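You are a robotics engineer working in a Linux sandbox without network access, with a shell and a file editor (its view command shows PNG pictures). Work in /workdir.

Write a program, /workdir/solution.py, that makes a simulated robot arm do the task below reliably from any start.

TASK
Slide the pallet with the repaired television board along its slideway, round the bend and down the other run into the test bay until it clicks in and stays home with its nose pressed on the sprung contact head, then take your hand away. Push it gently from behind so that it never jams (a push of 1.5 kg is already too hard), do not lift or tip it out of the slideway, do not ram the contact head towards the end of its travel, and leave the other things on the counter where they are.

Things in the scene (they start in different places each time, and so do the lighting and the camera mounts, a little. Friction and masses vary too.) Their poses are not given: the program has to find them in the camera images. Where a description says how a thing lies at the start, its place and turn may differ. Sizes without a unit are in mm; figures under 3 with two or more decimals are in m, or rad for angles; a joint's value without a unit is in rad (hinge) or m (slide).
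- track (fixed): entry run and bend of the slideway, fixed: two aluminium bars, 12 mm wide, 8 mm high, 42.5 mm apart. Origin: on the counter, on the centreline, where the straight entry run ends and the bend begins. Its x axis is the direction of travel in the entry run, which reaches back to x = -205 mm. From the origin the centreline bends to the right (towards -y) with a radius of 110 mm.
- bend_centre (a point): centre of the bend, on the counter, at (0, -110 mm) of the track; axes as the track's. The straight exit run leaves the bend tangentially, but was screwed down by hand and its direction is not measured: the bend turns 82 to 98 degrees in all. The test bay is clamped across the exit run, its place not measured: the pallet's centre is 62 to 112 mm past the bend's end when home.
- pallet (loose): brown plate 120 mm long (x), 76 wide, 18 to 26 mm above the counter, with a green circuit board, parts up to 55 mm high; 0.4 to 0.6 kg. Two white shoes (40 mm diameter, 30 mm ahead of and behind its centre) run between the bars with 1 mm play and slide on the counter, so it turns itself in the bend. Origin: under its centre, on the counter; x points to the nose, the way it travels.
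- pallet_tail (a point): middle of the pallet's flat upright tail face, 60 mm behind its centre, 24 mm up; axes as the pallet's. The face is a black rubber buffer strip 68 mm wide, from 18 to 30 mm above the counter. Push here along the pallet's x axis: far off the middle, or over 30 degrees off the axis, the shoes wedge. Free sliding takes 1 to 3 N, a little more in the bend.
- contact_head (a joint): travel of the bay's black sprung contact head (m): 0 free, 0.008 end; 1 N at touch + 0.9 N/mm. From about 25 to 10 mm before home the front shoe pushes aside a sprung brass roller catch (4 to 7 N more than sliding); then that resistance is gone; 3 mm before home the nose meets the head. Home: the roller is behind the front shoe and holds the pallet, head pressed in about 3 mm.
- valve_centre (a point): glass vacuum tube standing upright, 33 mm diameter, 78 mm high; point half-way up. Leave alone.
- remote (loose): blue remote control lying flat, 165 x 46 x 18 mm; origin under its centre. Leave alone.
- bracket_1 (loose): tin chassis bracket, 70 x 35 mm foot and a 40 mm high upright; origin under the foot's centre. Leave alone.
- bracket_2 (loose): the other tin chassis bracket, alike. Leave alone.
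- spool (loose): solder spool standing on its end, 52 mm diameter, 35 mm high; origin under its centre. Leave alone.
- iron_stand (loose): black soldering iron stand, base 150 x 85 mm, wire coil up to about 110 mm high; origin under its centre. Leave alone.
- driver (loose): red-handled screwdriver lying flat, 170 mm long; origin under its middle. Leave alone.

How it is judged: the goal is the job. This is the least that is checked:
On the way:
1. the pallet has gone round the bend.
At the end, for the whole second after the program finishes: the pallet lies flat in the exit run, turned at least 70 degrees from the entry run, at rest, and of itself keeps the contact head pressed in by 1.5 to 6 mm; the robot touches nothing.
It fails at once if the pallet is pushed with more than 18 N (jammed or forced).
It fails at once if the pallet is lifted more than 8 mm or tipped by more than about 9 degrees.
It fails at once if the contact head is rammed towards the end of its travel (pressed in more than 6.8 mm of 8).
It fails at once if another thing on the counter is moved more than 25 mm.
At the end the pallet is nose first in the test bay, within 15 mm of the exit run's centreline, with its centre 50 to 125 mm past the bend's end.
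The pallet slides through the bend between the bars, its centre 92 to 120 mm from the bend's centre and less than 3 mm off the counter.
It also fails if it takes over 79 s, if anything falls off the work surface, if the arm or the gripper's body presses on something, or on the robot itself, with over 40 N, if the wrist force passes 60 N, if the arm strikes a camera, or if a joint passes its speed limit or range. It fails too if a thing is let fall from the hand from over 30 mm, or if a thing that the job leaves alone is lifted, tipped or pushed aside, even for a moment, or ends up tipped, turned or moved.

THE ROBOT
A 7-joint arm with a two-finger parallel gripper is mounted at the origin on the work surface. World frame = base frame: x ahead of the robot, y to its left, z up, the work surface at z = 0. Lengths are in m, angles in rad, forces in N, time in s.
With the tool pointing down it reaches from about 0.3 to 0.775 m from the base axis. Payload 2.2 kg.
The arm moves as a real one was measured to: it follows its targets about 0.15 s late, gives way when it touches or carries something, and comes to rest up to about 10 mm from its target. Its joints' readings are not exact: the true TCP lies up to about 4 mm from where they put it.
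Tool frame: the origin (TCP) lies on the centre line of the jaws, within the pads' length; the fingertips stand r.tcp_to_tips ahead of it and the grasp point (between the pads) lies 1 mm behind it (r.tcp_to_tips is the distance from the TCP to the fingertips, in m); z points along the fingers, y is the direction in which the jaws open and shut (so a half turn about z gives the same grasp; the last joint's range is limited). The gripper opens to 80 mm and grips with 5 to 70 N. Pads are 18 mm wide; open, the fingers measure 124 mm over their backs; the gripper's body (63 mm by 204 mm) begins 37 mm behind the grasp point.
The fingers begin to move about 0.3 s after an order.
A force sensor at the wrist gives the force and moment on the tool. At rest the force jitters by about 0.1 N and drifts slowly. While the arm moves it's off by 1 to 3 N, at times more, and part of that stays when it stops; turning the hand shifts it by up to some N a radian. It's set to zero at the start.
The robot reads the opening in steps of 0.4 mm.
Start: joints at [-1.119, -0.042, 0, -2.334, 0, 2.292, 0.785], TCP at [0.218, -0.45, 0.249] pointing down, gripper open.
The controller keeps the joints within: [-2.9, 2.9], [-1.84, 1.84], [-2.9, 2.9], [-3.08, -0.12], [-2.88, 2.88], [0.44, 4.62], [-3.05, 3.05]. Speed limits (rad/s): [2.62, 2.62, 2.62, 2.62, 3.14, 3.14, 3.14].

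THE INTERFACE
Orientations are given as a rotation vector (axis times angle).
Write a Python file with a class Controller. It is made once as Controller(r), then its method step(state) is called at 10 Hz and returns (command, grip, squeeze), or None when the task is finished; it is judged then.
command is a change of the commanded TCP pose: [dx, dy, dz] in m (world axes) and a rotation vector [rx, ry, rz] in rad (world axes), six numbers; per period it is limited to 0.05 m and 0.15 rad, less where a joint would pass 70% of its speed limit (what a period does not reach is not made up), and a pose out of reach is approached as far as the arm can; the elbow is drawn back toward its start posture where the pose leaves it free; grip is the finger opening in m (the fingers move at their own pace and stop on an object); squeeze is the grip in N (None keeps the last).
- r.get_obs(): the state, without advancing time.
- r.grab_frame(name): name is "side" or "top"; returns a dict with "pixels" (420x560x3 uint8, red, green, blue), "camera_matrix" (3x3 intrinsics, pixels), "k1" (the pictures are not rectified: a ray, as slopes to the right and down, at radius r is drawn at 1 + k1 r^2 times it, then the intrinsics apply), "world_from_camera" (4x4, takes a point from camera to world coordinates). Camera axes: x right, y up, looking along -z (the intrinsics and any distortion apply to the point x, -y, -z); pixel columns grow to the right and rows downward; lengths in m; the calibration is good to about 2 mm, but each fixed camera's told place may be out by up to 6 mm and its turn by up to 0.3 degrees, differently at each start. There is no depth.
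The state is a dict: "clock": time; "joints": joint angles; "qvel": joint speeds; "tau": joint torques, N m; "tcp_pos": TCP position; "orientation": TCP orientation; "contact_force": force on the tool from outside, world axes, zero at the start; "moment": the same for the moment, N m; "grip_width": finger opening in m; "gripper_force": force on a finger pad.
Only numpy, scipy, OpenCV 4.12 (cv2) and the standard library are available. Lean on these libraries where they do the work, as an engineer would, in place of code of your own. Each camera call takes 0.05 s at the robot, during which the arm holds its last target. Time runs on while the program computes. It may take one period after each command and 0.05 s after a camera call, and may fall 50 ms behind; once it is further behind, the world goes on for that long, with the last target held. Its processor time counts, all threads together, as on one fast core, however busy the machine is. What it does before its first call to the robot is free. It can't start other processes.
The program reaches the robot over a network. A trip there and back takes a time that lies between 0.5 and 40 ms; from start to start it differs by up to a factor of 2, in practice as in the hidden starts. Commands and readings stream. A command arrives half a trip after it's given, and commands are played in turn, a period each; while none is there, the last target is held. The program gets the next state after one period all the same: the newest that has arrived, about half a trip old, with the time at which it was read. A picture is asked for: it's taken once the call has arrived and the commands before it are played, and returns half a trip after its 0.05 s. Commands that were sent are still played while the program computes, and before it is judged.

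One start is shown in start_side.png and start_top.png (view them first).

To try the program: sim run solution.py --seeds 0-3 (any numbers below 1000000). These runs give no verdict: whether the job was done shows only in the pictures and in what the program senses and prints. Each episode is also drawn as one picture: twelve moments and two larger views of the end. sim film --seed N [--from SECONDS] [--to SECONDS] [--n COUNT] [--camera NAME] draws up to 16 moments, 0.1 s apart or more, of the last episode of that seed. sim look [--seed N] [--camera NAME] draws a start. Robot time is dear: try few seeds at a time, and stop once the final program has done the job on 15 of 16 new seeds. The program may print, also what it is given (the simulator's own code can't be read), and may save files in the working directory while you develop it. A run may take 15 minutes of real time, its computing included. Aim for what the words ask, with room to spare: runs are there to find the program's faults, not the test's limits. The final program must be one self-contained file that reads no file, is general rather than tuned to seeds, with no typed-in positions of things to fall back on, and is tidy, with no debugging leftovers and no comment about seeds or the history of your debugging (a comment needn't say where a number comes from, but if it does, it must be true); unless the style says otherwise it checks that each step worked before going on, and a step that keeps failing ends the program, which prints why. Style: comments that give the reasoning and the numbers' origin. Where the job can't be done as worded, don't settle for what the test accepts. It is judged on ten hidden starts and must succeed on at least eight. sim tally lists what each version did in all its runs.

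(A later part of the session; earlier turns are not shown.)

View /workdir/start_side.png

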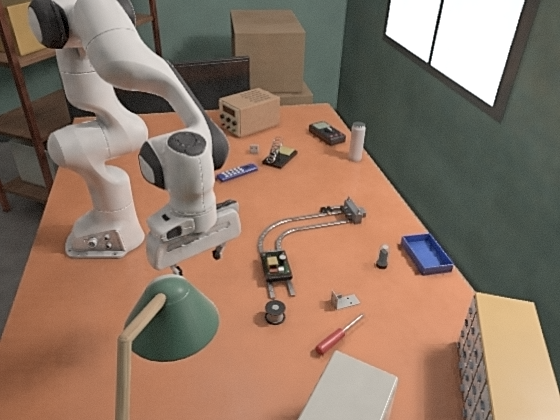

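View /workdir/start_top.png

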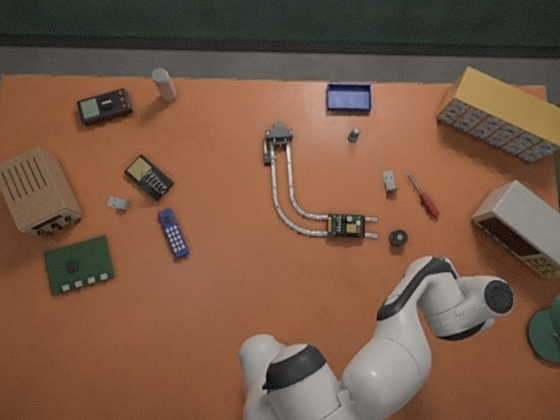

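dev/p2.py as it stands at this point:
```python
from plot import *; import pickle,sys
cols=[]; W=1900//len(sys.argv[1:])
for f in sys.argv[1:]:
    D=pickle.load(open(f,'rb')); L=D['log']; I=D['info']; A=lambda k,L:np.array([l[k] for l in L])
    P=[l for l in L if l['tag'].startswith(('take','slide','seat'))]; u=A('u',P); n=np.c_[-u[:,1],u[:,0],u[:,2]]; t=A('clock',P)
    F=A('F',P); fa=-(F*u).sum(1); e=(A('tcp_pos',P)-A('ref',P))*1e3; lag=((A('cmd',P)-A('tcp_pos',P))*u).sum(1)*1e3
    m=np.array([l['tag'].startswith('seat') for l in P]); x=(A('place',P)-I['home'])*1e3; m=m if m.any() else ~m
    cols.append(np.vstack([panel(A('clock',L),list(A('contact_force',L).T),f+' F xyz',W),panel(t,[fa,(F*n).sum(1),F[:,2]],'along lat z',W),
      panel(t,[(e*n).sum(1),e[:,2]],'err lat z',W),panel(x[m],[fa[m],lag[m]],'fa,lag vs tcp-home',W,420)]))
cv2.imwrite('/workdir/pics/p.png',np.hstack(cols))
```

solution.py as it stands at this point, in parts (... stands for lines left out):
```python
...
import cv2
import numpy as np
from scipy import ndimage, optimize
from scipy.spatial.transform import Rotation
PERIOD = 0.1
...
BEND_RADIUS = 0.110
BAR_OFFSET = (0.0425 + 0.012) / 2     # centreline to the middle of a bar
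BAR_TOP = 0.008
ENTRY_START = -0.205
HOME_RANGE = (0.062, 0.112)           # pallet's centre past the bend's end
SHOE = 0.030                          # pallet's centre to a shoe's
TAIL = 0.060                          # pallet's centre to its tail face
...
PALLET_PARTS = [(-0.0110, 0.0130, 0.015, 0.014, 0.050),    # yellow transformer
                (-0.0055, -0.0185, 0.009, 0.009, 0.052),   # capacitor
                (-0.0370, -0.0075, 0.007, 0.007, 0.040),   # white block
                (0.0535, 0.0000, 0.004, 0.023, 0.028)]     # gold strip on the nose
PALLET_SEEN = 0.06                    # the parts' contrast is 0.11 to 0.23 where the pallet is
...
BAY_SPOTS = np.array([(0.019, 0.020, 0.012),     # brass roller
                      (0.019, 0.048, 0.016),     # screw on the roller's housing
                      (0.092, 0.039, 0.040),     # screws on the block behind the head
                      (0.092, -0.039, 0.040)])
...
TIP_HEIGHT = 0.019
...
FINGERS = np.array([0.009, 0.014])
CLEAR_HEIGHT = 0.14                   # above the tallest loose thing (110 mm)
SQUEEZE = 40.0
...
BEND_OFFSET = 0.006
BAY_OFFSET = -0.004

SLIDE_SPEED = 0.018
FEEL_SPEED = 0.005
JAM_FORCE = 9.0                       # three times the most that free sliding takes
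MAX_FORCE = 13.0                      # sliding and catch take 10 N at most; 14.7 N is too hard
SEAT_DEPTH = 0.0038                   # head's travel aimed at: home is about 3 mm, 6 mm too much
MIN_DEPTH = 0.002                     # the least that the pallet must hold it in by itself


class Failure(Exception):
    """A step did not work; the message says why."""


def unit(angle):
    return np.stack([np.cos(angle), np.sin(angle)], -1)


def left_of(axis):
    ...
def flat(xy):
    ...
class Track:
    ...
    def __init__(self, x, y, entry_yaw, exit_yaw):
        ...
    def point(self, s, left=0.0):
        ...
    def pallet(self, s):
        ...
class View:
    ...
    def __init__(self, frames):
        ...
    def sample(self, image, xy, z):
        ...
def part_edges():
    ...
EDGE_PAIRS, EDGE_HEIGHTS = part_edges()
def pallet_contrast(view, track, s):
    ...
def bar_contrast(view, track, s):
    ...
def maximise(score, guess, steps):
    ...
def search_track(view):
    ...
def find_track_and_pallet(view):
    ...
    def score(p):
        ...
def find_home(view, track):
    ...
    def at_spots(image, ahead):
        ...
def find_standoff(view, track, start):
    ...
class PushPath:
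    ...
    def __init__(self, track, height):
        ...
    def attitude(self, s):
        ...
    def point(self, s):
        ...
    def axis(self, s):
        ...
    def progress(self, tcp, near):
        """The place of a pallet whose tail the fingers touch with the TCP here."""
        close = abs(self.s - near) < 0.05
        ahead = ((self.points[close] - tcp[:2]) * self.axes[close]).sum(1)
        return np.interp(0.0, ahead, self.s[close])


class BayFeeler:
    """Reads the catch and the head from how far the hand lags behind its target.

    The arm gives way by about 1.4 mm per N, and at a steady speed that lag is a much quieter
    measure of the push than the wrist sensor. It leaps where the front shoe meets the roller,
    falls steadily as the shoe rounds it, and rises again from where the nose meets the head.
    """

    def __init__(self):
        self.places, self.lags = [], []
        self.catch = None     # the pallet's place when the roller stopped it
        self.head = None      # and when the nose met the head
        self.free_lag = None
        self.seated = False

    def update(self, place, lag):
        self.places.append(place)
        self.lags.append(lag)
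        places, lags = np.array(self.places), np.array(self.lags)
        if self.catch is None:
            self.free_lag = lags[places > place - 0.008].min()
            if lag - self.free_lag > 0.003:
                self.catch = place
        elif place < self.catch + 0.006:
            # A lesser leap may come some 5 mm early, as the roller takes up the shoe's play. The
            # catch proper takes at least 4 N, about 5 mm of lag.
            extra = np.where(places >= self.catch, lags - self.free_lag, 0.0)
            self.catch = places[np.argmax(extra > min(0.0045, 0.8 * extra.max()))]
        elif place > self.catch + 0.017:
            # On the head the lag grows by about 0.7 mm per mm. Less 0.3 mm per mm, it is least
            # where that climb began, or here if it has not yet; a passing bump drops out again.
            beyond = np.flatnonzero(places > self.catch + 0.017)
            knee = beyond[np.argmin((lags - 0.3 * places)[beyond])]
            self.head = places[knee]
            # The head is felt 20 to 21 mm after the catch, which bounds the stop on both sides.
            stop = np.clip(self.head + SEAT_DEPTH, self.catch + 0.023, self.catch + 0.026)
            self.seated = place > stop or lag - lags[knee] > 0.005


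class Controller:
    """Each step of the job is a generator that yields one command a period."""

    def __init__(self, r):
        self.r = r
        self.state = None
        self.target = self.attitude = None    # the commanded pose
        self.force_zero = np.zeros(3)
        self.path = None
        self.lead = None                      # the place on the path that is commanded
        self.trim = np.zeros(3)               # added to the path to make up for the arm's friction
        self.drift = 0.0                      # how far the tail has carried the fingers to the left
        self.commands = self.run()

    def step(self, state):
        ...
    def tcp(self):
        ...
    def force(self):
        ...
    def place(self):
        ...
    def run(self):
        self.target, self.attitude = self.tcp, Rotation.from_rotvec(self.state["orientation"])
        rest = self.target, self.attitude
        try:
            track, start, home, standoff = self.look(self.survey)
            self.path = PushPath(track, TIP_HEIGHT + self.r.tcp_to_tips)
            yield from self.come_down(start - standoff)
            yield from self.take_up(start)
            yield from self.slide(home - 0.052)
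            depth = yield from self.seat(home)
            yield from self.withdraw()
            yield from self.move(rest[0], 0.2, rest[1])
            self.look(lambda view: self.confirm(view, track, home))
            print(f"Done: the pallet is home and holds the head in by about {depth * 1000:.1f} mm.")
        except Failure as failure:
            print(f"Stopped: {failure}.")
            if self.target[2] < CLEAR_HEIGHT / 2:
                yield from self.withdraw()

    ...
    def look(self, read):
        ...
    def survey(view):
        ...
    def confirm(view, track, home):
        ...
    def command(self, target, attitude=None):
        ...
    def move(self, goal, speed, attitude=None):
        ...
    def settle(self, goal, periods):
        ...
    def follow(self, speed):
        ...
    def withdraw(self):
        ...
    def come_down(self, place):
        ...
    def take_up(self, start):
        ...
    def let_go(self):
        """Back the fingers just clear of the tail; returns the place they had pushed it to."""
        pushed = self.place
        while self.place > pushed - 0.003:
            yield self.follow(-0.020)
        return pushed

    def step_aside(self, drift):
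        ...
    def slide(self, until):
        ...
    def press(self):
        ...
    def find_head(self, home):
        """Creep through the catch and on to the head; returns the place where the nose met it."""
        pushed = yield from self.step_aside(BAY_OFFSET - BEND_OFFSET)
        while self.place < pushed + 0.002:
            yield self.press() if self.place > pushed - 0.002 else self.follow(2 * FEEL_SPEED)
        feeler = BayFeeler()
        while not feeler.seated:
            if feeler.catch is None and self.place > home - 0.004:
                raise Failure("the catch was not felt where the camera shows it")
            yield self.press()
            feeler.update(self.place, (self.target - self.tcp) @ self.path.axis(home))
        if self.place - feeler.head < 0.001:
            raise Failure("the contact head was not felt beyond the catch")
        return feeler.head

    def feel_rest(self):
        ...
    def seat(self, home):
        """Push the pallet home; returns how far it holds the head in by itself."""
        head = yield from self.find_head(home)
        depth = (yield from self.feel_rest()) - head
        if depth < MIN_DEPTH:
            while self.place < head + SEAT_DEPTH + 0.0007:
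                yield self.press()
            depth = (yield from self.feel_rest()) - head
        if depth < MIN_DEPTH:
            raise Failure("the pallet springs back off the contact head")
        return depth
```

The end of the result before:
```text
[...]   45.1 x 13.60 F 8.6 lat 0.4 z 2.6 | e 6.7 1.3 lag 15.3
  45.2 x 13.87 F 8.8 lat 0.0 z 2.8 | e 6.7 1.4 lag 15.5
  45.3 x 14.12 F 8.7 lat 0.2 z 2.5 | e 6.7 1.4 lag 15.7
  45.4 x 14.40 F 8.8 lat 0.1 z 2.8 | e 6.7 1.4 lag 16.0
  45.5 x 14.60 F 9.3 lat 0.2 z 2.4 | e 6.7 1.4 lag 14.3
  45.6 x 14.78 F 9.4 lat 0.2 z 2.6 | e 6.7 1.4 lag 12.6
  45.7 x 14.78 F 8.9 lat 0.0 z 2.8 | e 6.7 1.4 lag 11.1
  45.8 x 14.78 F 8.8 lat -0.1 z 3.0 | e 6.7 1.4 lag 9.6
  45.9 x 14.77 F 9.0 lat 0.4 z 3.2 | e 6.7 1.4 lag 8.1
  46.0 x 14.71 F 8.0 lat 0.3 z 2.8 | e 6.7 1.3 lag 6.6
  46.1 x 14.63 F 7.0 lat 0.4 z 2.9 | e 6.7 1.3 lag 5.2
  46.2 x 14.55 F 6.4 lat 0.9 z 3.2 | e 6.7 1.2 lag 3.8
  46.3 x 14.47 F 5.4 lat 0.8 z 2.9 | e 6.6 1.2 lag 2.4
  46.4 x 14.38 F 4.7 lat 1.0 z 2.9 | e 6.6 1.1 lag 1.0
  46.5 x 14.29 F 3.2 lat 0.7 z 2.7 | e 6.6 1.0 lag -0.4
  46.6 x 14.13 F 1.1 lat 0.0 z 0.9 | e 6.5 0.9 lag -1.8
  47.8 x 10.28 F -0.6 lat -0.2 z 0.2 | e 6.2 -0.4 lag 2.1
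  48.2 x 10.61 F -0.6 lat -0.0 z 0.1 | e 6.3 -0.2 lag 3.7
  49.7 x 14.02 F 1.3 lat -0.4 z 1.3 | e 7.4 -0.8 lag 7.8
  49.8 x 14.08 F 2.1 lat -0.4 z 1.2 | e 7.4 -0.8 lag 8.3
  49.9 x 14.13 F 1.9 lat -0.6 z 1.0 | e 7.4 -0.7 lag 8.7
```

```bash
cd /workdir; python3 - <<'E'
s=open('solution.py').read()
def between(a,b,new):
    global s
    i=s.index(a); j=s.index(b,i) if b else len(s); s=s[:i]+new+s[j:]
def rep(a,b):
    global s
    assert s.count(a)==1,a; s=s.replace(a,b)
between("SEAT_DEPTH =","\n\nclass Failure",'''# How far the head is pushed in: past home (about 3 mm), well short of ramming it (6.8 mm).
SEAT_DEPTH = (0.0035, 0.0046)
MIN_DEPTH = 0.0016                    # the pallet must hold the head in by at least 1.5 mm
''')
between("class BayFeeler","class Controller",'''class BayFeeler:
    """Reads the catch and the head from how far the hand lags behind its target.

    The arm gives way by about 1.2 mm per N, and at a steady speed that lag is a much quieter
    measure of the push than the wrist sensor. As measured on the way in, it leaps where the front
    shoe meets the roller, falls steadily as the shoe rounds it, and climbs again from where the
    nose meets the head, some 20 mm on. About 23 mm on, the roller drops in behind the shoe.
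    """

    def __init__(self):
        self.places, self.lags = [], []
        self.free_lag = None
        # The hand may stall more than once at the catch, as the roller takes up the shoes' play,
        # so both the earliest and the latest place that can be the catch proper are kept.
        self.earliest = self.latest = None
        self.head = None    # the place where the nose met the head
        self.seated = False

    def update(self, place, lag):
        self.places.append(place)
        self.lags.append(lag)
        places, lags = np.array(self.places), np.array(self.lags)
        if self.earliest is None:
            self.free_lag = lags[places > place - 0.008].min()
            if lag - self.free_lag > 0.003:
                self.earliest = self.latest = place
        elif place < self.earliest + 0.006:
            # The catch proper takes at least 4 N, about 5 mm of lag.
            extra = np.where(places >= self.earliest, lags - self.free_lag, 0.0)
            self.earliest = places[np.argmax(extra > min(0.0045, 0.8 * extra.max()))]
            if place - places[-2] < 0.3 * FEEL_SPEED * PERIOD:
                self.latest = place
            self.latest = max(self.latest, self.earliest)
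        elif place > self.earliest + 0.017:
            # On the head the lag grows by about 1 mm per mm. Less 0.3 mm per mm, it is least
            # where that climb began, or here if it has not yet; a passing bump drops out again.
            beyond = np.flatnonzero(places > self.earliest + 0.017)
            knee = beyond[np.argmin((lags - 0.3 * places)[beyond])]
            self.head = places[knee]
            # Stop just past the click. The head and the catch each bound the other's reading,
            # and the rise in force bounds both.
            stop = np.clip(self.latest + 0.024, *(self.head + np.array(SEAT_DEPTH)))
            stop = np.clip(stop, self.earliest + 0.023, self.latest + 0.026)
            self.seated = place > stop or lag - lags[knee] > 0.006


''')
rep("feeler.catch is None","feeler.earliest is None")
rep("head + SEAT_DEPTH + 0.0007","head + SEAT_DEPTH[1]")
rep('''            yield self.press() if self.place > pushed - 0.002 else self.follow(2 * FEEL_SPEED)
''','''            yield self.press()
''')
open('solution.py','w').write(s)
E
sed -i "s/print('catch->head %.1f .*/print('catch->head %.1f..%.1f  stop depth %.1f  peak extra lag %.1f'%((s.head-s.latest)*1e3,(s.head-s.earliest)*1e3,(p-s.head)*1e3,(max(s.lags)-s.free_lag)*1e3))/" dev/tail.py
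mkdir old4; mv logs/* old4/; cat solution.py dev/tail.py > dev/t.py; sim run dev/t.py --seeds 100-103 | grep -v drawn; cd dev; python3 p2.py ../logs/*.pkl
```

View /workdir/pics/p.png

```text
seed 100: ran (55.33 s, 0.24 s of it while the program computed)
  peaks (forces smoothed over 0.04 s; joint_speed as a share of its limit): {'wrist_N': 7.92, 'joint_speed': 0.18}
  printed:
    catch->head 19.3..19.3  stop depth 4.9  peak extra lag 8.7
    Stopped: the camera shows the pallet -23 mm from home.
    seen-home -22.8 contrast 0.16
    log 992
seed 101: ran (60.18 s, 0.37 s of it while the program computed)
  peaks (forces smoothed over 0.04 s; joint_speed as a share of its limit): {'wrist_N': 7.1, 'joint_speed': 0.17}
  printed:
    catch->head 19.9..20.2  stop depth 4.1  peak extra lag 6.8
    Done: the pallet is home and holds the head in by about 2.9 mm.
    seen-home 0.8 contrast 0.21
    log 943
seed 102: ran (58.97 s, 0.47 s of it while the program computed)
  peaks (forces smoothed over 0.04 s; joint_speed as a share of its limit): {'wrist_N': 7.01, 'joint_speed': 0.18}
  printed:
    catch->head 20.0..20.3  stop depth 4.4  peak extra lag 6.9
    Done: the pallet is home and holds the head in by about 3.2 mm.
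    seen-home -0.8 contrast 0.19
    log 1082
seed 103: ran (57.14 s, 0.42 s of it while the program computed)
  peaks (forces smoothed over 0.04 s; joint_speed as a share of its limit): {'wrist_N': 7.92, 'joint_speed': 0.2}
  printed:
    catch->head 19.5..19.8  stop depth 4.7  peak extra lag 7.7
    Done: the pallet is home and holds the head in by about 3.2 mm.
    seen-home 0.6 contrast 0.21
    log 852
4 run
```

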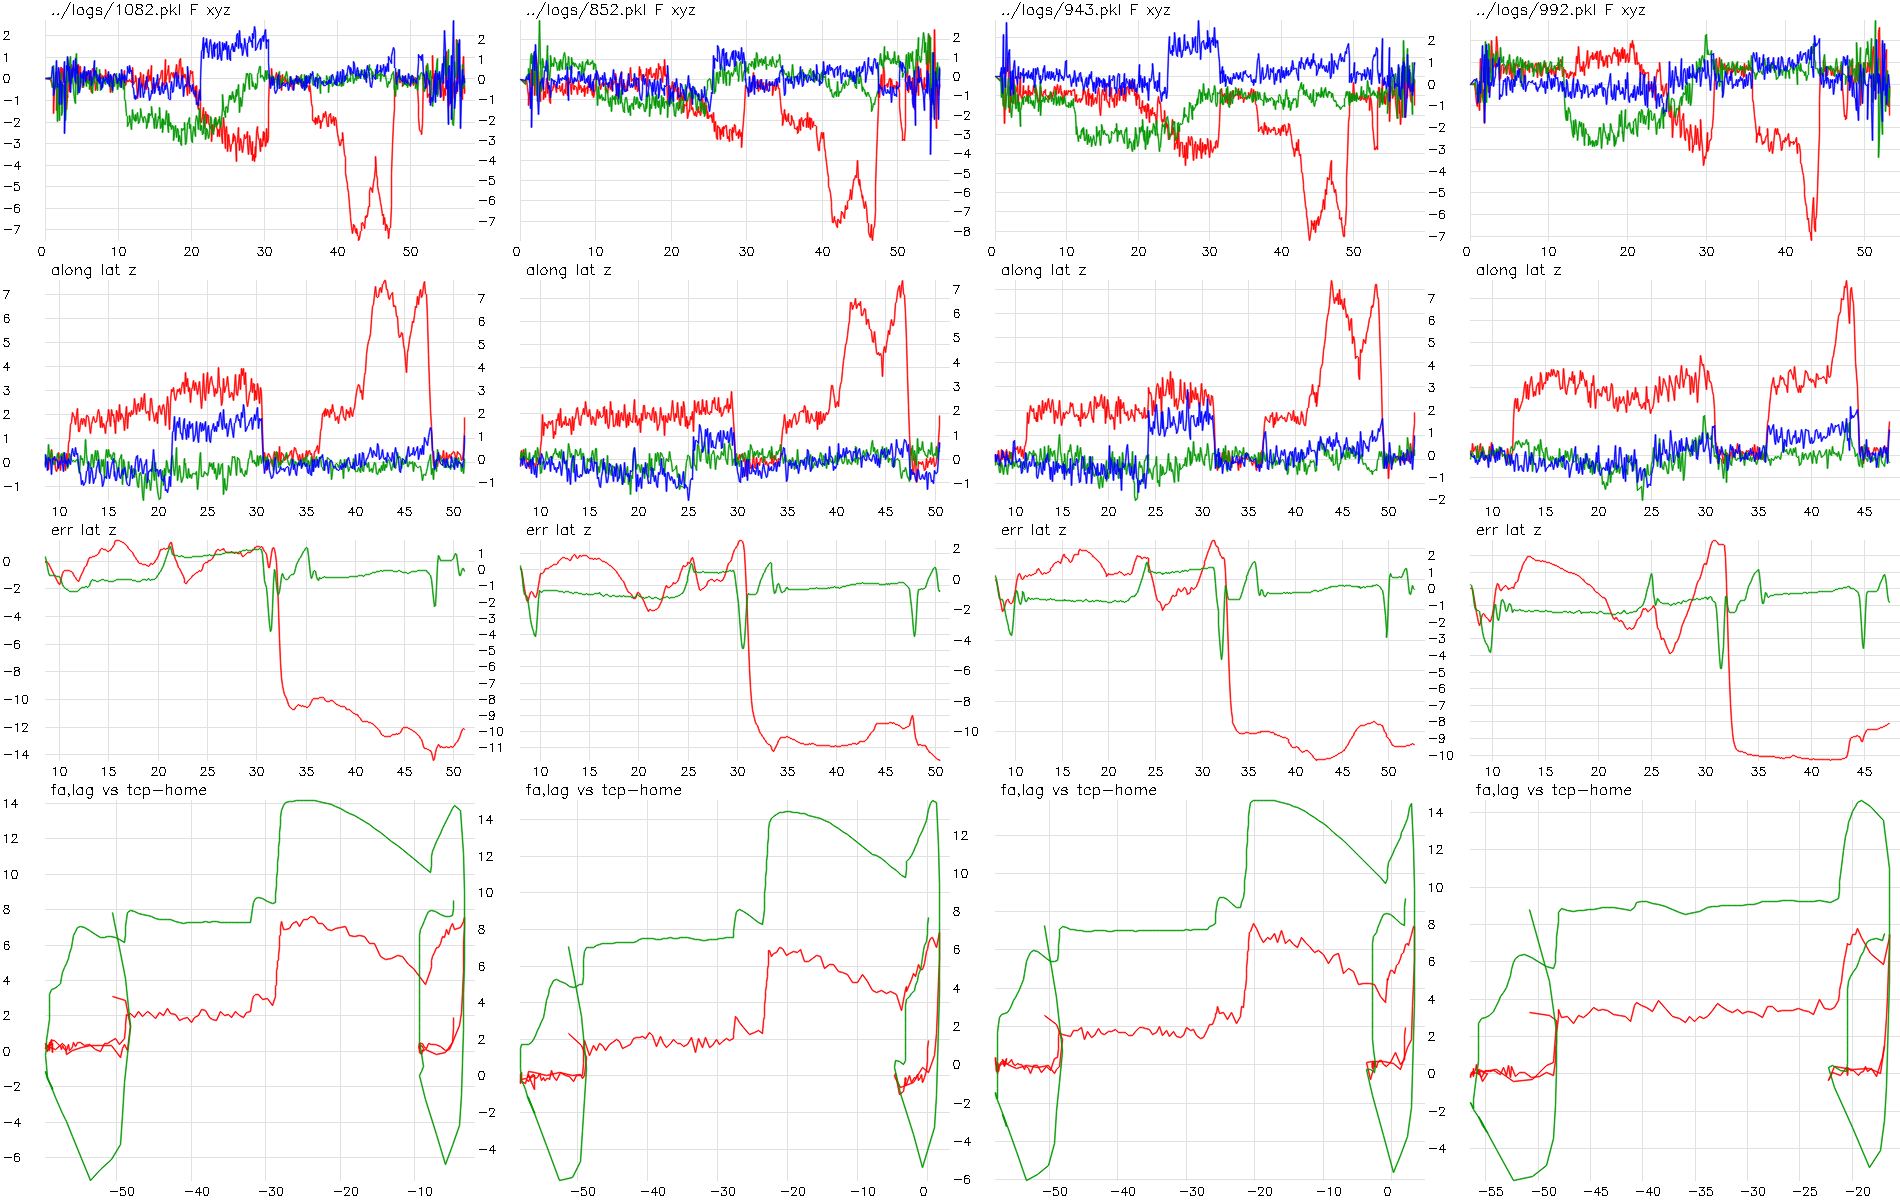

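```bash
cd /workdir; python3 - <<'E'
s=open('solution.py').read()
def rep(a,b):
    global s
    assert s.count(a)==1,a; s=s.replace(a,b)
rep("""            yield self.follow(-0.020)
""","""            yield self.follow(-0.020)
            pushed = max(pushed, self.place)    # the arm runs on a little before it turns back
""")
rep("""        while self.place < pushed + 0.002:
""","""        # Meeting the tail again feels like a small catch, so feeling starts once it slides.
        while self.place < pushed + 0.003:
""")
rep("            yield from self.slide(home - 0.052)","            # The roller is first felt 28 mm before home, and the camera may be 15 mm out.\n            yield from self.slide(home - 0.056)")
open('solution.py','w').write(s)
E
mkdir old5; mv logs/* old5/; cat solution.py dev/tail.py > dev/t.py; sim run dev/t.py --seeds 100 | grep -v drawn;  sim run dev/t.py --seeds 104-106 | grep -v drawn; cd dev; python3 p2.py ../logs/*.pkl
```

View /workdir/pics/p.png

```bash
cd /workdir; cat solution.py
```

```text
seed 100: ran (60.94 s, 0.24 s of it while the program computed)
  peaks (forces smoothed over 0.04 s; joint_speed as a share of its limit): {'wrist_N': 9.59, 'joint_speed': 0.17}
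  printed:
    catch->head 19.7..23.7  stop depth 4.3  peak extra lag 8.1
    Done: the pallet is home and holds the head in by about 2.9 mm.
    seen-home 0.6 contrast 0.17
    log 992
1 run
seed 104: ran (59.52 s, 0.23 s of it while the program computed)
  peaks (forces smoothed over 0.04 s; joint_speed as a share of its limit): {'wrist_N': 8.66, 'joint_speed': 0.16}
  printed:
    catch->head 19.7..19.9  stop depth 4.4  peak extra lag 7.6
    Done: the pallet is home and holds the head in by about 3.2 mm.
    seen-home 0.6 contrast 0.21
    log 944
seed 105: ran (59.24 s, 0.38 s of it while the program computed)
  peaks (forces smoothed over 0.04 s; joint_speed as a share of its limit): {'wrist_N': 9.44, 'joint_speed': 0.19}
  printed:
    catch->head 20.5..20.7  stop depth 3.7  peak extra lag 7.8
    Done: the pallet is home and holds the head in by about 3.3 mm.
    seen-home -0.6 contrast 0.19
    log 1111
seed 106: ran (57.58 s, 0.28 s of it while the program computed)
  peaks (forces smoothed over 0.04 s; joint_speed as a share of its limit): {'wrist_N': 9.6, 'joint_speed': 0.16}
  printed:
    catch->head 19.9..20.3  stop depth 4.2  peak extra lag 8.7
    Done: the pallet is home and holds the head in by about 2.8 mm.
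    seen-home 1.4 contrast 0.19
    log 925
3 run
```

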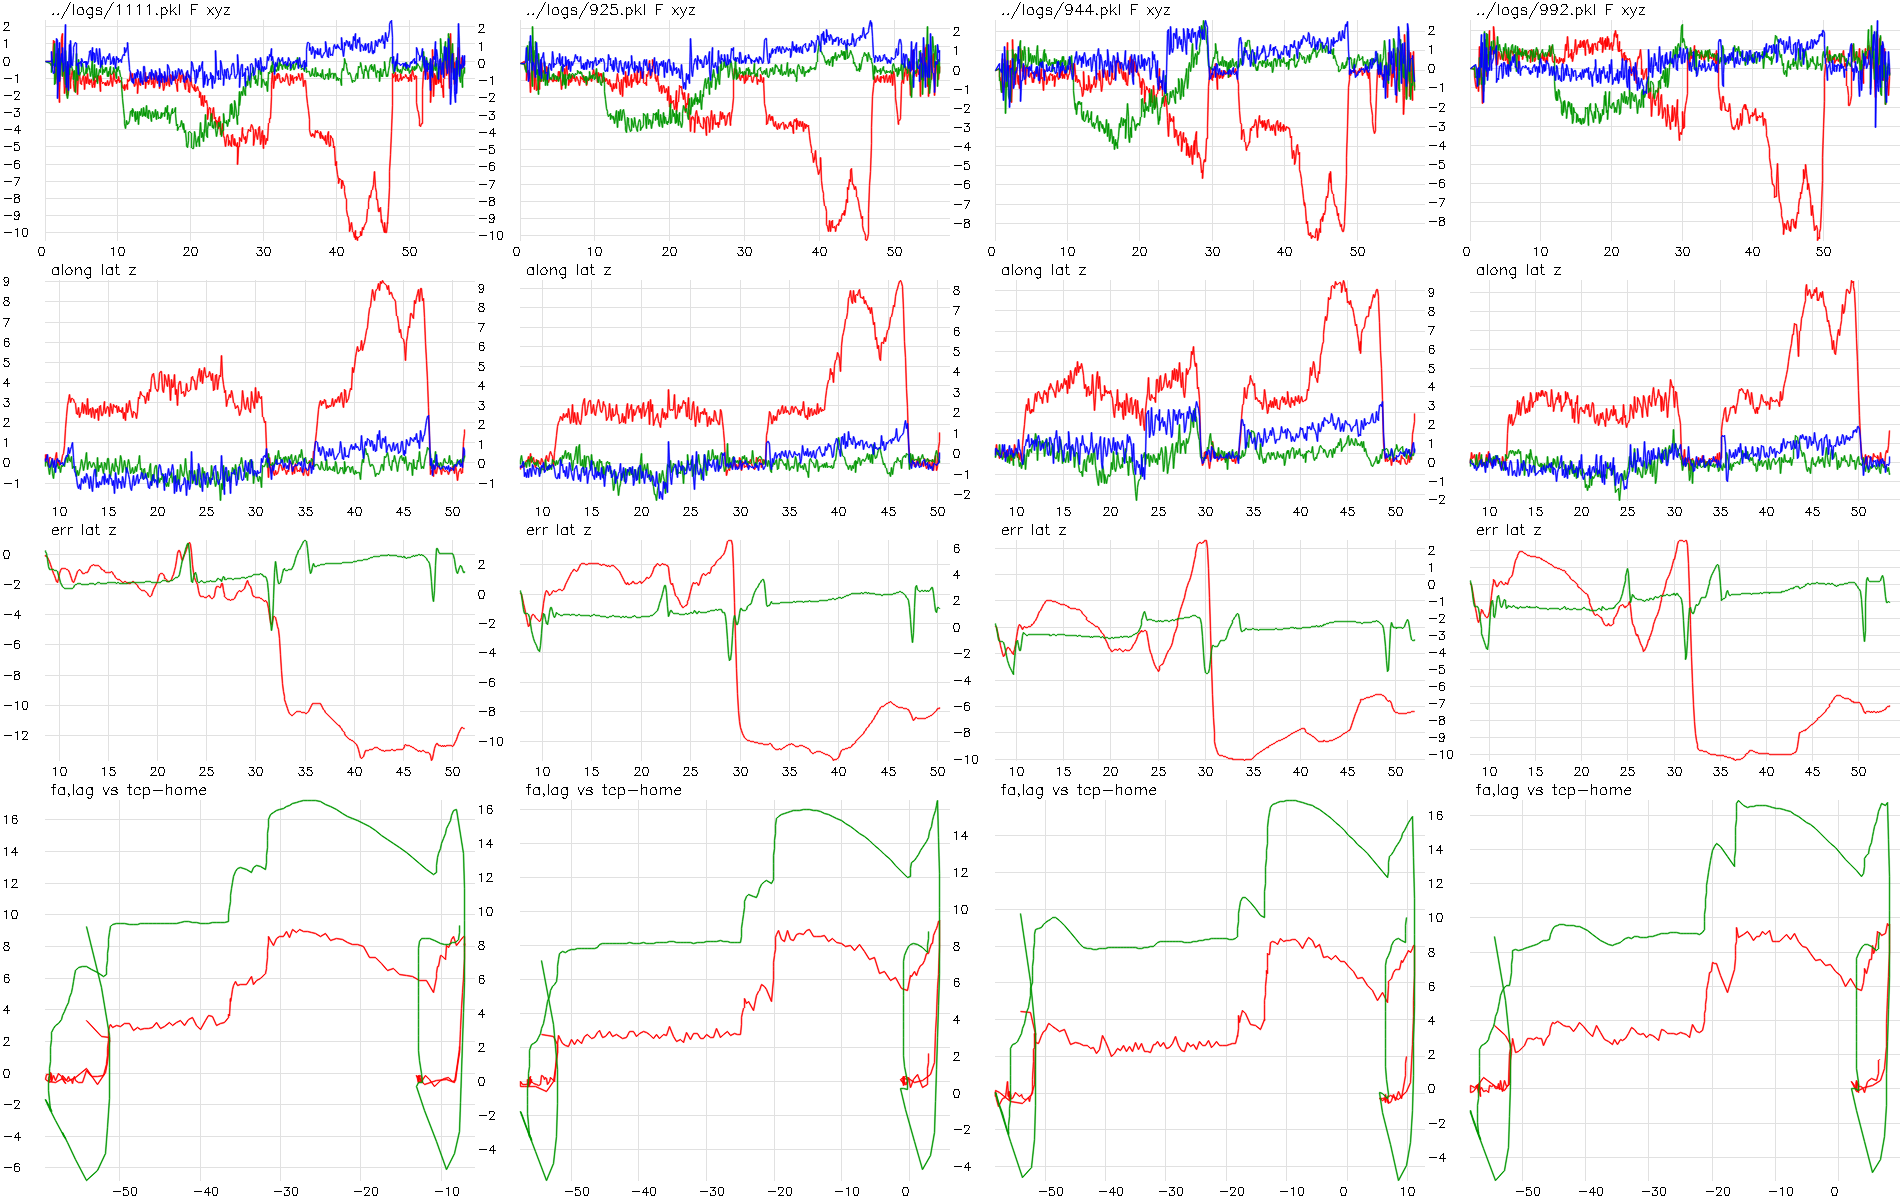

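```text
"""Push the pallet along its slideway, round the bend and home into the test bay.

The top camera gives the slideway, the pallet and the bay. The shut fingers then follow the path
of the pallet's tail, giving way sideways and vertically so that the push stays along its axis.
The camera's mount may put things some 10 mm out and the contact head allows only a few, so home
is found by feel: first the roller catch, then the head.

Places on the slideway are arc lengths s along its centreline, 0 where the bend begins.
Units are m, rad, N and s.
"""
import cv2
import numpy as np
from scipy import ndimage, optimize
from scipy.spatial.transform import Rotation

PERIOD = 0.1

# Sizes from the task's description.
BEND_RADIUS = 0.110
BAR_OFFSET = (0.0425 + 0.012) / 2     # centreline to the middle of a bar
BAR_TOP = 0.008
ENTRY_START = -0.205
HOME_RANGE = (0.062, 0.112)           # pallet's centre past the bend's end
SHOE = 0.030                          # pallet's centre to a shoe's
TAIL = 0.060                          # pallet's centre to its tail face

# Bright parts on the dark pallet, as measured in the pictures:
# x, y, half length, half width, height.
PALLET_PARTS = [(-0.0110, 0.0130, 0.015, 0.014, 0.050),    # yellow transformer
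                (-0.0055, -0.0185, 0.009, 0.009, 0.052),   # capacitor
                (-0.0370, -0.0075, 0.007, 0.007, 0.040),   # white block
                (0.0535, 0.0000, 0.004, 0.023, 0.028)]     # gold strip on the nose
PALLET_SEEN = 0.06                    # the parts' contrast is 0.11 to 0.23 where the pallet is
# Bright spots on the bay, as measured in the pictures from the pallet's centre at home: x, y, height.
BAY_SPOTS = np.array([(0.019, 0.020, 0.012),     # brass roller
                      (0.019, 0.048, 0.016),     # screw on the roller's housing
                      (0.092, 0.039, 0.040),     # screws on the block behind the head
                      (0.092, -0.039, 0.040)])

# The tail face spans 18 to 30 mm and the gripper's body begins 46 mm above the fingertips. With
# the tips at 19 mm they still meet the face, and the body still clears the 55 mm parts, when the
# arm is its full 4 mm out.
TIP_HEIGHT = 0.019
# Half the size of the shut fingers where they meet the tail, along the tool's x (the pads' width)
# and y (from the wrist moment while pushing).
FINGERS = np.array([0.009, 0.014])
CLEAR_HEIGHT = 0.14                   # above the tallest loose thing (110 mm)
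SQUEEZE = 40.0

# Where the fingers push, to the left of the tail's middle. In a right-hand bend a push right of the
# middle drives the shoes on to bars that slope against them, and soon wedges; a push left of it
# does not. At the catch it is the other way about: a push on the left adds to the roller's load.
BEND_OFFSET = 0.006
BAY_OFFSET = -0.004

SLIDE_SPEED = 0.018
FEEL_SPEED = 0.005
JAM_FORCE = 9.0                       # three times the most that free sliding takes
MAX_FORCE = 13.0                      # sliding and catch take 10 N at most; 14.7 N is too hard
# How far the head is pushed in: past home (about 3 mm), well short of ramming it (6.8 mm).
SEAT_DEPTH = (0.0035, 0.0046)
MIN_DEPTH = 0.0016                    # the pallet must hold the head in by at least 1.5 mm


class Failure(Exception):
    """A step did not work; the message says why."""


def unit(angle):
    return np.stack([np.cos(angle), np.sin(angle)], -1)


def left_of(axis):
    return axis[..., ::-1] * [-1, 1]


def flat(xy):
    return np.append(xy, 0.0)


class Track:
    """The slideway's centreline: a straight, a right-hand bend about (x, y), a straight."""

    def __init__(self, x, y, entry_yaw, exit_yaw):
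        self.centre = np.array([x, y])
        self.entry_yaw, self.exit_yaw = entry_yaw, exit_yaw
        self.turn = entry_yaw - exit_yaw
        self.bend_end = BEND_RADIUS * self.turn

    def point(self, s, left=0.0):
        in_bend = np.clip(s, 0, self.bend_end)
        along = unit(self.entry_yaw - in_bend / BEND_RADIUS)
        return (self.centre + np.add(BEND_RADIUS, left)[..., None] * left_of(along)
                + np.subtract(s, in_bend)[..., None] * along)

    def pallet(self, s):
        """Centre and axis of the pallet at s: it lies along the chord between its shoes."""
        rear, front = self.point(s - SHOE), self.point(s + SHOE)
        chord = front - rear
        return (rear + front) / 2, chord / np.linalg.norm(chord, axis=-1, keepdims=True)


class View:
    """The mean of a few frames of one camera, sampled at places in the world."""

    def __init__(self, frames):
        self.calibration = frames[0]
        red, green, blue = np.moveaxis(
            np.mean([f["pixels"] for f in frames], 0, dtype=np.float32), 2, 0)
        # Low on the orange counter, lit or shaded, and near 1 on grey things.
        self.grey = np.minimum((blue + 10) / (red + 10), 1.0)
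        self.brightness = np.sqrt(green / 255)

    def sample(self, image, xy, z):
        pose, intrinsics = self.calibration["world_from_camera"], self.calibration["camera_matrix"]
        world = np.concatenate([xy, np.broadcast_to(z, xy.shape[:-1])[..., None]], -1)
        camera = (world - pose[:3, 3]) @ pose[:3, :3]
        slope = camera[..., :2] * [1, -1] / -camera[..., 2:]
        slope *= 1 + self.calibration["k1"] * (slope ** 2).sum(-1, keepdims=True)
        pixel = slope * np.diag(intrinsics)[:2] + intrinsics[:2, 2]
        return ndimage.map_coordinates(image, [pixel[..., 1], pixel[..., 0]], order=1, mode="nearest")


def part_edges():
    """Pairs of points just inside and just outside the parts' outlines, and their heights."""
    pairs, heights = [], []
    for x, y, half_x, half_y, height in PALLET_PARTS:
        half = np.array([half_x, half_y])
        for normal in unit(np.arange(4) * np.pi / 2):
            tangent = left_of(normal)
            reach = abs(half @ tangent)
            for along in np.arange(0.003 - reach, reach - 0.002, 0.004):
                edge = [x, y] + half * normal + along * tangent
                pairs.append([edge - 0.0025 * normal, edge + 0.0025 * normal])
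                heights.append([height])
    return np.array(pairs), np.array(heights)


EDGE_PAIRS, EDGE_HEIGHTS = part_edges()


def pallet_contrast(view, track, s):
    """How much brighter the parts are than their surroundings, if the pallet is at s."""
    centre, axis = track.pallet(s)
    places = centre + EDGE_PAIRS @ np.array([axis, left_of(axis)])
    return np.mean(view.sample(view.brightness, places, EDGE_HEIGHTS) @ [1, -1])


def bar_contrast(view, track, s):
    """How much greyer the bars are than the counter on both sides of them, over the places s."""
    left = np.add.outer([-BAR_OFFSET, BAR_OFFSET], [-0.013, -0.003, 0, 0.003, 0.013])
    grey = view.sample(view.grey, track.point(s[:, None, None], left), BAR_TOP)
    return np.mean(grey @ [-1 / 2, 1 / 3, 1 / 3, 1 / 3, -1 / 2])


def maximise(score, guess, steps):
    """Nelder-Mead from `guess`, restarted once in case the simplex collapses early."""
    best = np.zeros(len(guess))
    for _ in range(2):
        simplex = best + np.vstack([np.zeros(len(best)), np.eye(len(best))])
        best = optimize.minimize(lambda q: -score(guess + q * steps), best, method="Nelder-Mead",
                                 options={"initial_simplex": simplex, "xatol": 0.02}).x
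    return guess + best * steps


def search_track(view):
    """Rough arguments for Track: match the two bent bars, at every yaw, to a plan of the counter."""
    cell = 0.004
    xs, ys = np.arange(0.1, 1.0, cell), np.arange(-0.6, 0.6, cell)
    plan = view.sample(view.grey, np.stack(np.meshgrid(xs, ys, indexing="ij"), -1), BAR_TOP)
    ridges = cv2.morphologyEx(plan, cv2.MORPH_TOPHAT, np.ones((6, 6), np.uint8))
    ridges = cv2.GaussianBlur(np.minimum(ridges, 0.25), (0, 0), 1.0)
    s = np.arange(-0.02, 0.25, cell / 2)[:, None]
    matches = []
    for yaw in np.radians(np.arange(0, 360, 4)):
        bars = Track(0, 0, yaw, yaw - np.pi / 2).point(s, [-BAR_OFFSET, BAR_OFFSET]).reshape(-1, 2)
        cells = np.round(bars / cell).astype(int)
        corner = cells.min(0) - 4
        template = np.zeros(cells.max(0) - corner + 5, np.float32)
        template[tuple((cells - corner).T)] = 1
        match = cv2.matchTemplate(ridges, cv2.GaussianBlur(template, (0, 0), 1.0), cv2.TM_CCOEFF_NORMED)
        _, score, _, (column, row) = cv2.minMaxLoc(match)
        matches.append((score, xs[0] + cell * (row - corner[0]), ys[0] + cell * (column - corner[1]), yaw))
    _, x, y, yaw = max(matches)
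    return np.array([x, y, yaw, yaw - np.pi / 2])


def find_track_and_pallet(view):
    """The track and the pallet's place on it.

    The bars give the bend and the exit run. The pallet hides most of the entry run, so that
    run's direction is searched for together with the pallet, and then all is refined at once.
    """
    steps = np.array([0.004, 0.004, 0.04, 0.04, 0.004])
    bare = np.arange(0.0, 0.26, 0.003)
    x, y, _, exit_yaw = maximise(lambda p: bar_contrast(view, Track(*p), bare), search_track(view), steps[:4])
    _, entry_yaw, start = max((pallet_contrast(view, Track(x, y, yaw, exit_yaw), s), yaw, s)
                              for yaw in exit_yaw + np.radians(np.arange(78, 103, 1.5))
                              for s in np.arange(ENTRY_START + SHOE, -SHOE, 0.003))
    bare = np.arange(ENTRY_START + 0.005, 0.27, 0.003)
    bare = bare[abs(bare - start) > TAIL + 0.01]

    def score(p):
        return bar_contrast(view, Track(*p[:4]), bare) + pallet_contrast(view, Track(*p[:4]), p[4]) / 2

    *fit, start = maximise(score, np.array([x, y, entry_yaw, exit_yaw, start]), steps)
    track = Track(*fit)
    # The bars score about 0.3; the bend turns 82 to 98 degrees.
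    if bar_contrast(view, track, bare) < 0.1 or not 78 < np.degrees(track.turn) < 102:
        raise Failure("the slideway is not to be seen")
    if pallet_contrast(view, track, start) < PALLET_SEEN:
        raise Failure("the pallet is not to be seen on the entry run")
    return track, start


def find_home(view, track):
    """The pallet's place at home. The bay's edges shift with the light, so its spots are used."""
    homes = track.bend_end + np.arange(HOME_RANGE[0] - 0.012, HOME_RANGE[1] + 0.012, 0.0005)
    x, y, z = BAY_SPOTS.T
    sideways = np.linspace(-0.002, 0.002, 3)[:, None, None]

    def at_spots(image, ahead):
        return view.sample(image, track.point(homes[:, None] + x + ahead, y + sideways), z)

    behind, on, ahead = (at_spots(view.brightness, shift) for shift in (-0.006, 0.0, 0.006))
    contrast = (on - np.maximum(behind, ahead)).max(0).mean(1)
    # The screws sit on grey things, which rules out chance specks on the counter.
    best = np.argmax(contrast + 0.1 * at_spots(view.grey, 0.0).mean((0, 2)))
    if contrast[best] < 0.012:    # the bay scores 0.03 to 0.09
        raise Failure("the test bay is not to be seen")
    return homes[best]


def find_standoff(view, track, start):
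    """How far behind the tail to come down: 27 mm, or midway if something stands close behind."""
    s = np.arange(ENTRY_START - 0.015, ENTRY_START - 0.080, -0.002)
    grey = view.sample(view.grey, track.point(s[:, None], np.linspace(-0.016, 0.016, 9)), 0.03)
    counter = np.median(view.sample(view.grey, track.point(np.linspace(0, track.bend_end, 20)), 0.0))
    taken = s[grey.max(1) > (counter + 1) / 2]
    gap = start - TAIL - taken[0] if len(taken) else np.inf
    return float(np.clip(gap / 2 - FINGERS[1], 0.015, 0.027))


class PushPath:
    """Where the hand belongs, and the pallet's axis, for each place of the pallet.

    One upright edge of the shut fingers pushes, and the tail rolls round it in the bend. The hand
    starts with its long side along the entry run and turns only enough to keep that edge leading
    by 6 degrees on both runs (the pallet's play is 2.5). Turning with the pallet would upset the
    force sensor and sweep the 204 mm body over things beside the track.
    """

    def __init__(self, track, height):
        self.s = np.arange(ENTRY_START - 0.05, track.bend_end + HOME_RANGE[1] + 0.08, 0.0005)
        self.yaws = np.interp(self.s, [0, track.bend_end],
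                              [track.entry_yaw - np.radians(84), track.exit_yaw - np.radians(6)])
        centres, self.axes = track.pallet(self.s)
        edges = FINGERS[0] * unit(self.yaws) + FINGERS[1] * left_of(unit(self.yaws))
        self.points = centres - TAIL * self.axes + BEND_OFFSET * left_of(self.axes) - edges
        self.height, self.bend_end = height, track.bend_end

    def attitude(self, s):
        return Rotation.from_euler("xz", [np.pi, np.interp(s, self.s, self.yaws)])

    def point(self, s):
        return np.array([*(np.interp(s, self.s, c) for c in self.points.T), self.height])

    def axis(self, s):
        return flat([np.interp(s, self.s, c) for c in self.axes.T])

    def progress(self, tcp, near):
        """The place of a pallet whose tail the fingers touch with the TCP here."""
        close = abs(self.s - near) < 0.05
        ahead = ((self.points[close] - tcp[:2]) * self.axes[close]).sum(1)
        return np.interp(0.0, ahead, self.s[close])


class BayFeeler:
    """Reads the catch and the head from how far the hand lags behind its target.

    The arm gives way by about 1.2 mm per N, and at a steady speed that lag is a much quieter
    measure of the push than the wrist sensor. As measured on the way in, it leaps where the front
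    shoe meets the roller, falls steadily as the shoe rounds it, and climbs again from where the
    nose meets the head, some 20 mm on. About 23 mm on, the roller drops in behind the shoe.
    """

    def __init__(self):
        self.places, self.lags = [], []
        self.free_lag = None
        # The hand may stall more than once at the catch, as the roller takes up the shoes' play,
        # so both the earliest and the latest place that can be the catch proper are kept.
        self.earliest = self.latest = None
        self.head = None    # the place where the nose met the head
        self.seated = False

    def update(self, place, lag):
        self.places.append(place)
        self.lags.append(lag)
        places, lags = np.array(self.places), np.array(self.lags)
        if self.earliest is None:
            self.free_lag = lags[places > place - 0.008].min()
            if lag - self.free_lag > 0.003:
                self.earliest = self.latest = place
        elif place < self.earliest + 0.006:
            # The catch proper takes at least 4 N, about 5 mm of lag.
            extra = np.where(places >= self.earliest, lags - self.free_lag, 0.0)
            self.earliest = places[np.argmax(extra > min(0.0045, 0.8 * extra.max()))]
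            if place - places[-2] < 0.3 * FEEL_SPEED * PERIOD:
                self.latest = place
            self.latest = max(self.latest, self.earliest)
        elif place > self.earliest + 0.017:
            # On the head the lag grows by about 1 mm per mm. Less 0.3 mm per mm, it is least
            # where that climb began, or here if it has not yet; a passing bump drops out again.
            beyond = np.flatnonzero(places > self.earliest + 0.017)
            knee = beyond[np.argmin((lags - 0.3 * places)[beyond])]
            self.head = places[knee]
            # Stop just past the click. The head and the catch each bound the other's reading,
            # and the rise in force bounds both.
            stop = np.clip(self.latest + 0.024, *(self.head + np.array(SEAT_DEPTH)))
            stop = np.clip(stop, self.earliest + 0.023, self.latest + 0.026)
            self.seated = place > stop or lag - lags[knee] > 0.006


class Controller:
    """Each step of the job is a generator that yields one command a period."""

    def __init__(self, r):
        self.r = r
        self.state = None
        self.target = self.attitude = None    # the commanded pose
        self.force_zero = np.zeros(3)
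        self.path = None
        self.lead = None                      # the place on the path that is commanded
        self.trim = np.zeros(3)               # added to the path to make up for the arm's friction
        self.drift = 0.0                      # how far the tail has carried the fingers to the left
        self.commands = self.run()

    def step(self, state):
        self.state = state
        return next(self.commands, None)

    @property
    def tcp(self):
        return np.asarray(self.state["tcp_pos"])

    @property
    def force(self):
        return self.state["contact_force"] - self.force_zero

    @property
    def place(self):
        return self.path.progress(self.tcp, self.lead)

    def run(self):
        self.target, self.attitude = self.tcp, Rotation.from_rotvec(self.state["orientation"])
        rest = self.target, self.attitude
        try:
            track, start, home, standoff = self.look(self.survey)
            self.path = PushPath(track, TIP_HEIGHT + self.r.tcp_to_tips)
            yield from self.come_down(start - standoff)
            yield from self.take_up(start)
            # The roller is first felt 28 mm before home, and the camera may be 15 mm out.
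            yield from self.slide(home - 0.056)
            depth = yield from self.seat(home)
            yield from self.withdraw()
            yield from self.move(rest[0], 0.2, rest[1])
            self.look(lambda view: self.confirm(view, track, home))
            print(f"Done: the pallet is home and holds the head in by about {depth * 1000:.1f} mm.")
        except Failure as failure:
            print(f"Stopped: {failure}.")
            if self.target[2] < CLEAR_HEIGHT / 2:
                yield from self.withdraw()

    # Looking

    def look(self, read):
        """Apply `read` to a fresh view from the top camera, up to three times."""
        for tries_left in (2, 1, 0):
            try:
                return read(View([self.r.grab_frame("top") for _ in range(4)]))
            except Failure:
                if not tries_left:
                    raise

    @staticmethod
    def survey(view):
        track, start = find_track_and_pallet(view)
        return track, start, find_home(view, track), find_standoff(view, track, start)

    @staticmethod
    def confirm(view, track, home):
        contrast, miss = max((pallet_contrast(view, track, home + miss), miss)
                             for miss in np.arange(-0.06, 0.02, 0.001))
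        if contrast < PALLET_SEEN:
            raise Failure("the pallet is not to be seen at the bay")
        if abs(miss) > 0.007:
            raise Failure(f"the camera shows the pallet {miss * 1000:+.0f} mm from home")

    # Moving

    def command(self, target, attitude=None):
        attitude = self.attitude if attitude is None else attitude
        change = np.concatenate([target - self.target, (attitude * self.attitude.inv()).as_rotvec()])
        self.target, self.attitude = target, attitude
        return change, 0.0, SQUEEZE

    def move(self, goal, speed, attitude=None):
        """A straight move with a soft start and end; `speed` is its mean."""
        origin, first = self.target, self.attitude
        turn = np.zeros(3) if attitude is None else (attitude * first.inv()).as_rotvec()
        duration = max(np.linalg.norm(goal - origin) / speed, np.linalg.norm(turn) / 0.6)
        for phase in np.linspace(0, np.pi, int(duration / PERIOD) + 3)[1:]:
            share = (1 - np.cos(phase)) / 2
            yield self.command(origin + share * (goal - origin), Rotation.from_rotvec(share * turn) * first)

    def settle(self, goal, periods):
        """Work off the error that joint friction leaves, and zero the force while nothing touches."""
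        forces = []
        for period in range(periods):
            forces.append(self.state["contact_force"])
            yield self.command(self.target + (0.2 if period > 1 else 0.0) * (goal - self.tcp))
        self.force_zero = np.mean(forces[-5:], 0)

    def follow(self, speed):
        """One period along the path, giving way across it.

        The fingers cling to the rubber, so any error in the path would lever on the pallet. The
        trim therefore integrates the force across the path as well as the distance from it.
        Vertically the gains' ratio makes a spring of 1 N/mm, set to bear down by 1 N so that the
        tail isn't lifted. Sideways the fingers may drift with the tail as far as the camera can be
        out. In the bend they lean 11 degrees to the left, the way the tail swings.
        """
        self.lead += speed * PERIOD
        place = self.place
        error = self.path.point(place) - self.tcp
        axis = self.path.axis(place)
        side = flat(left_of(axis[:2]))
        push = -self.force @ axis
        if push > 1.0:
            lean = 0.2 if 0 < place < self.path.bend_end else 0.0
            across = self.force @ side + lean * push
            self.drift = np.clip(self.drift + 0.0002 * across, -0.018, 0.018)
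            self.trim += 0.0003 * across * side
        self.trim += (0.08 if push > 1.0 else 0.2) * (error @ side + self.drift) * side
        self.trim[2] += 0.3 * error[2] + 0.0003 * (self.force[2] - 1.0)
        return self.command(self.path.point(self.lead) + self.trim + [0, 0, 0.6 * error[2]],
                            self.path.attitude(self.lead))

    def withdraw(self):
        """Back off the tail before rising, or the fingers would drag it up."""
        yield from self.move(self.target - 0.025 * self.path.axis(self.lead), 0.025)
        yield from self.move(np.append(self.target[:2], CLEAR_HEIGHT), 0.1)

    # The job

    def come_down(self, place):
        """Set the shut fingers down behind the tail, further back if they land on something."""
        for self.lead in (place, place - 0.010):
            goal = self.path.point(self.lead)
            above = goal + [0, 0, 0.050]
            yield from self.move(np.append(goal[:2], CLEAR_HEIGHT), 0.15, self.path.attitude(place))
            yield from self.move(above, 0.08)
            yield from self.settle(above, 10)
            for command in self.move(self.target + goal - above, 0.025):
                yield command
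                if self.force[2] > 5.0:
                    break
            else:
                yield from self.settle(goal, 8)
                if np.linalg.norm(self.tcp - goal) < 0.006:
                    self.trim = self.target - goal
                    return
        yield from self.move(np.append(self.target[:2], CLEAR_HEIGHT), 0.1)
        raise Failure("the fingers could not get down behind the pallet")

    def take_up(self, start):
        """Close in on the tail slowly, and shift the path to where the tail is really met."""
        axis = self.path.axis(start)
        places, pushes = [], []
        while self.place < start + 0.030:
            if np.linalg.norm(self.force) > JAM_FORCE:
                raise Failure("the pallet will not start to slide")
            places.append(self.place)
            pushes.append(-self.force @ axis)
            yield self.follow(SLIDE_SPEED if self.place > start else SLIDE_SPEED / 2)
        sliding = np.mean(pushes[-8:])
        if sliding < 0.3:    # sliding takes at least 1 N
            raise Failure("the fingers did not meet the pallet's tail")
        # The push steps up from nothing where this running sum turns.
        touch = np.argmin(np.cumsum(np.array(pushes) - min(sliding / 2, 1.0)))
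        shift = np.clip(places[touch] - start, -0.016, 0.016)
        self.path.points += shift * axis[:2]
        self.lead -= shift

    def let_go(self):
        """Back the fingers just clear of the tail; returns the place they had pushed it to."""
        pushed = self.place
        while self.place > pushed - 0.003:
            yield self.follow(-0.020)
            pushed = max(pushed, self.place)    # the arm runs on a little before it turns back
        return pushed

    def step_aside(self, drift):
        """Let go and move the fingers across the tail; returns the place they had pushed it to."""
        pushed = yield from self.let_go()
        for self.drift in np.interp(np.arange(14), [0, 5], [self.drift, drift]):
            yield self.follow(0.0)
        return pushed

    def slide(self, until):
        """Push the pallet round the bend; if it sticks, take it up again further left."""
        jams = 0
        while self.place < until:
            yield self.follow(SLIDE_SPEED)
            if np.linalg.norm(self.force) > JAM_FORCE:
                jams += 1
                if jams == 3:
                    raise Failure("the pallet keeps jamming in the slideway")
                yield from self.step_aside(self.drift + 0.008)

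    def press(self):
        """One period of creeping into the bay."""
        if np.linalg.norm(self.force) > MAX_FORCE:
            raise Failure("the pallet takes too much force at the bay")
        return self.follow(FEEL_SPEED)

    def find_head(self, home):
        """Creep through the catch and on to the head; returns the place where the nose met it."""
        pushed = yield from self.step_aside(BAY_OFFSET - BEND_OFFSET)
        # Meeting the tail again feels like a small catch, so feeling starts once it slides.
        while self.place < pushed + 0.003:
            yield self.press()
        feeler = BayFeeler()
        while not feeler.seated:
            if feeler.earliest is None and self.place > home - 0.004:
                raise Failure("the catch was not felt where the camera shows it")
            yield self.press()
            feeler.update(self.place, (self.target - self.tcp) @ self.path.axis(home))
        if self.place - feeler.head < 0.001:
            raise Failure("the contact head was not felt beyond the catch")
        return feeler.head

    def feel_rest(self):
        """Let go of the pallet, then touch it too lightly to move it; returns where it has stayed."""
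        pushed = yield from self.let_go()
        while self.place < pushed + 0.0005 and -self.force @ self.path.axis(pushed) < 2.0:
            yield self.follow(FEEL_SPEED)
        return self.place

    def seat(self, home):
        """Push the pallet home; returns how far it holds the head in by itself."""
        head = yield from self.find_head(home)
        depth = (yield from self.feel_rest()) - head
        if depth < MIN_DEPTH:
            while self.place < head + SEAT_DEPTH[1]:
                yield self.press()
            depth = (yield from self.feel_rest()) - head
        if depth < MIN_DEPTH:
            raise Failure("the pallet springs back off the contact head")
        return depth
```

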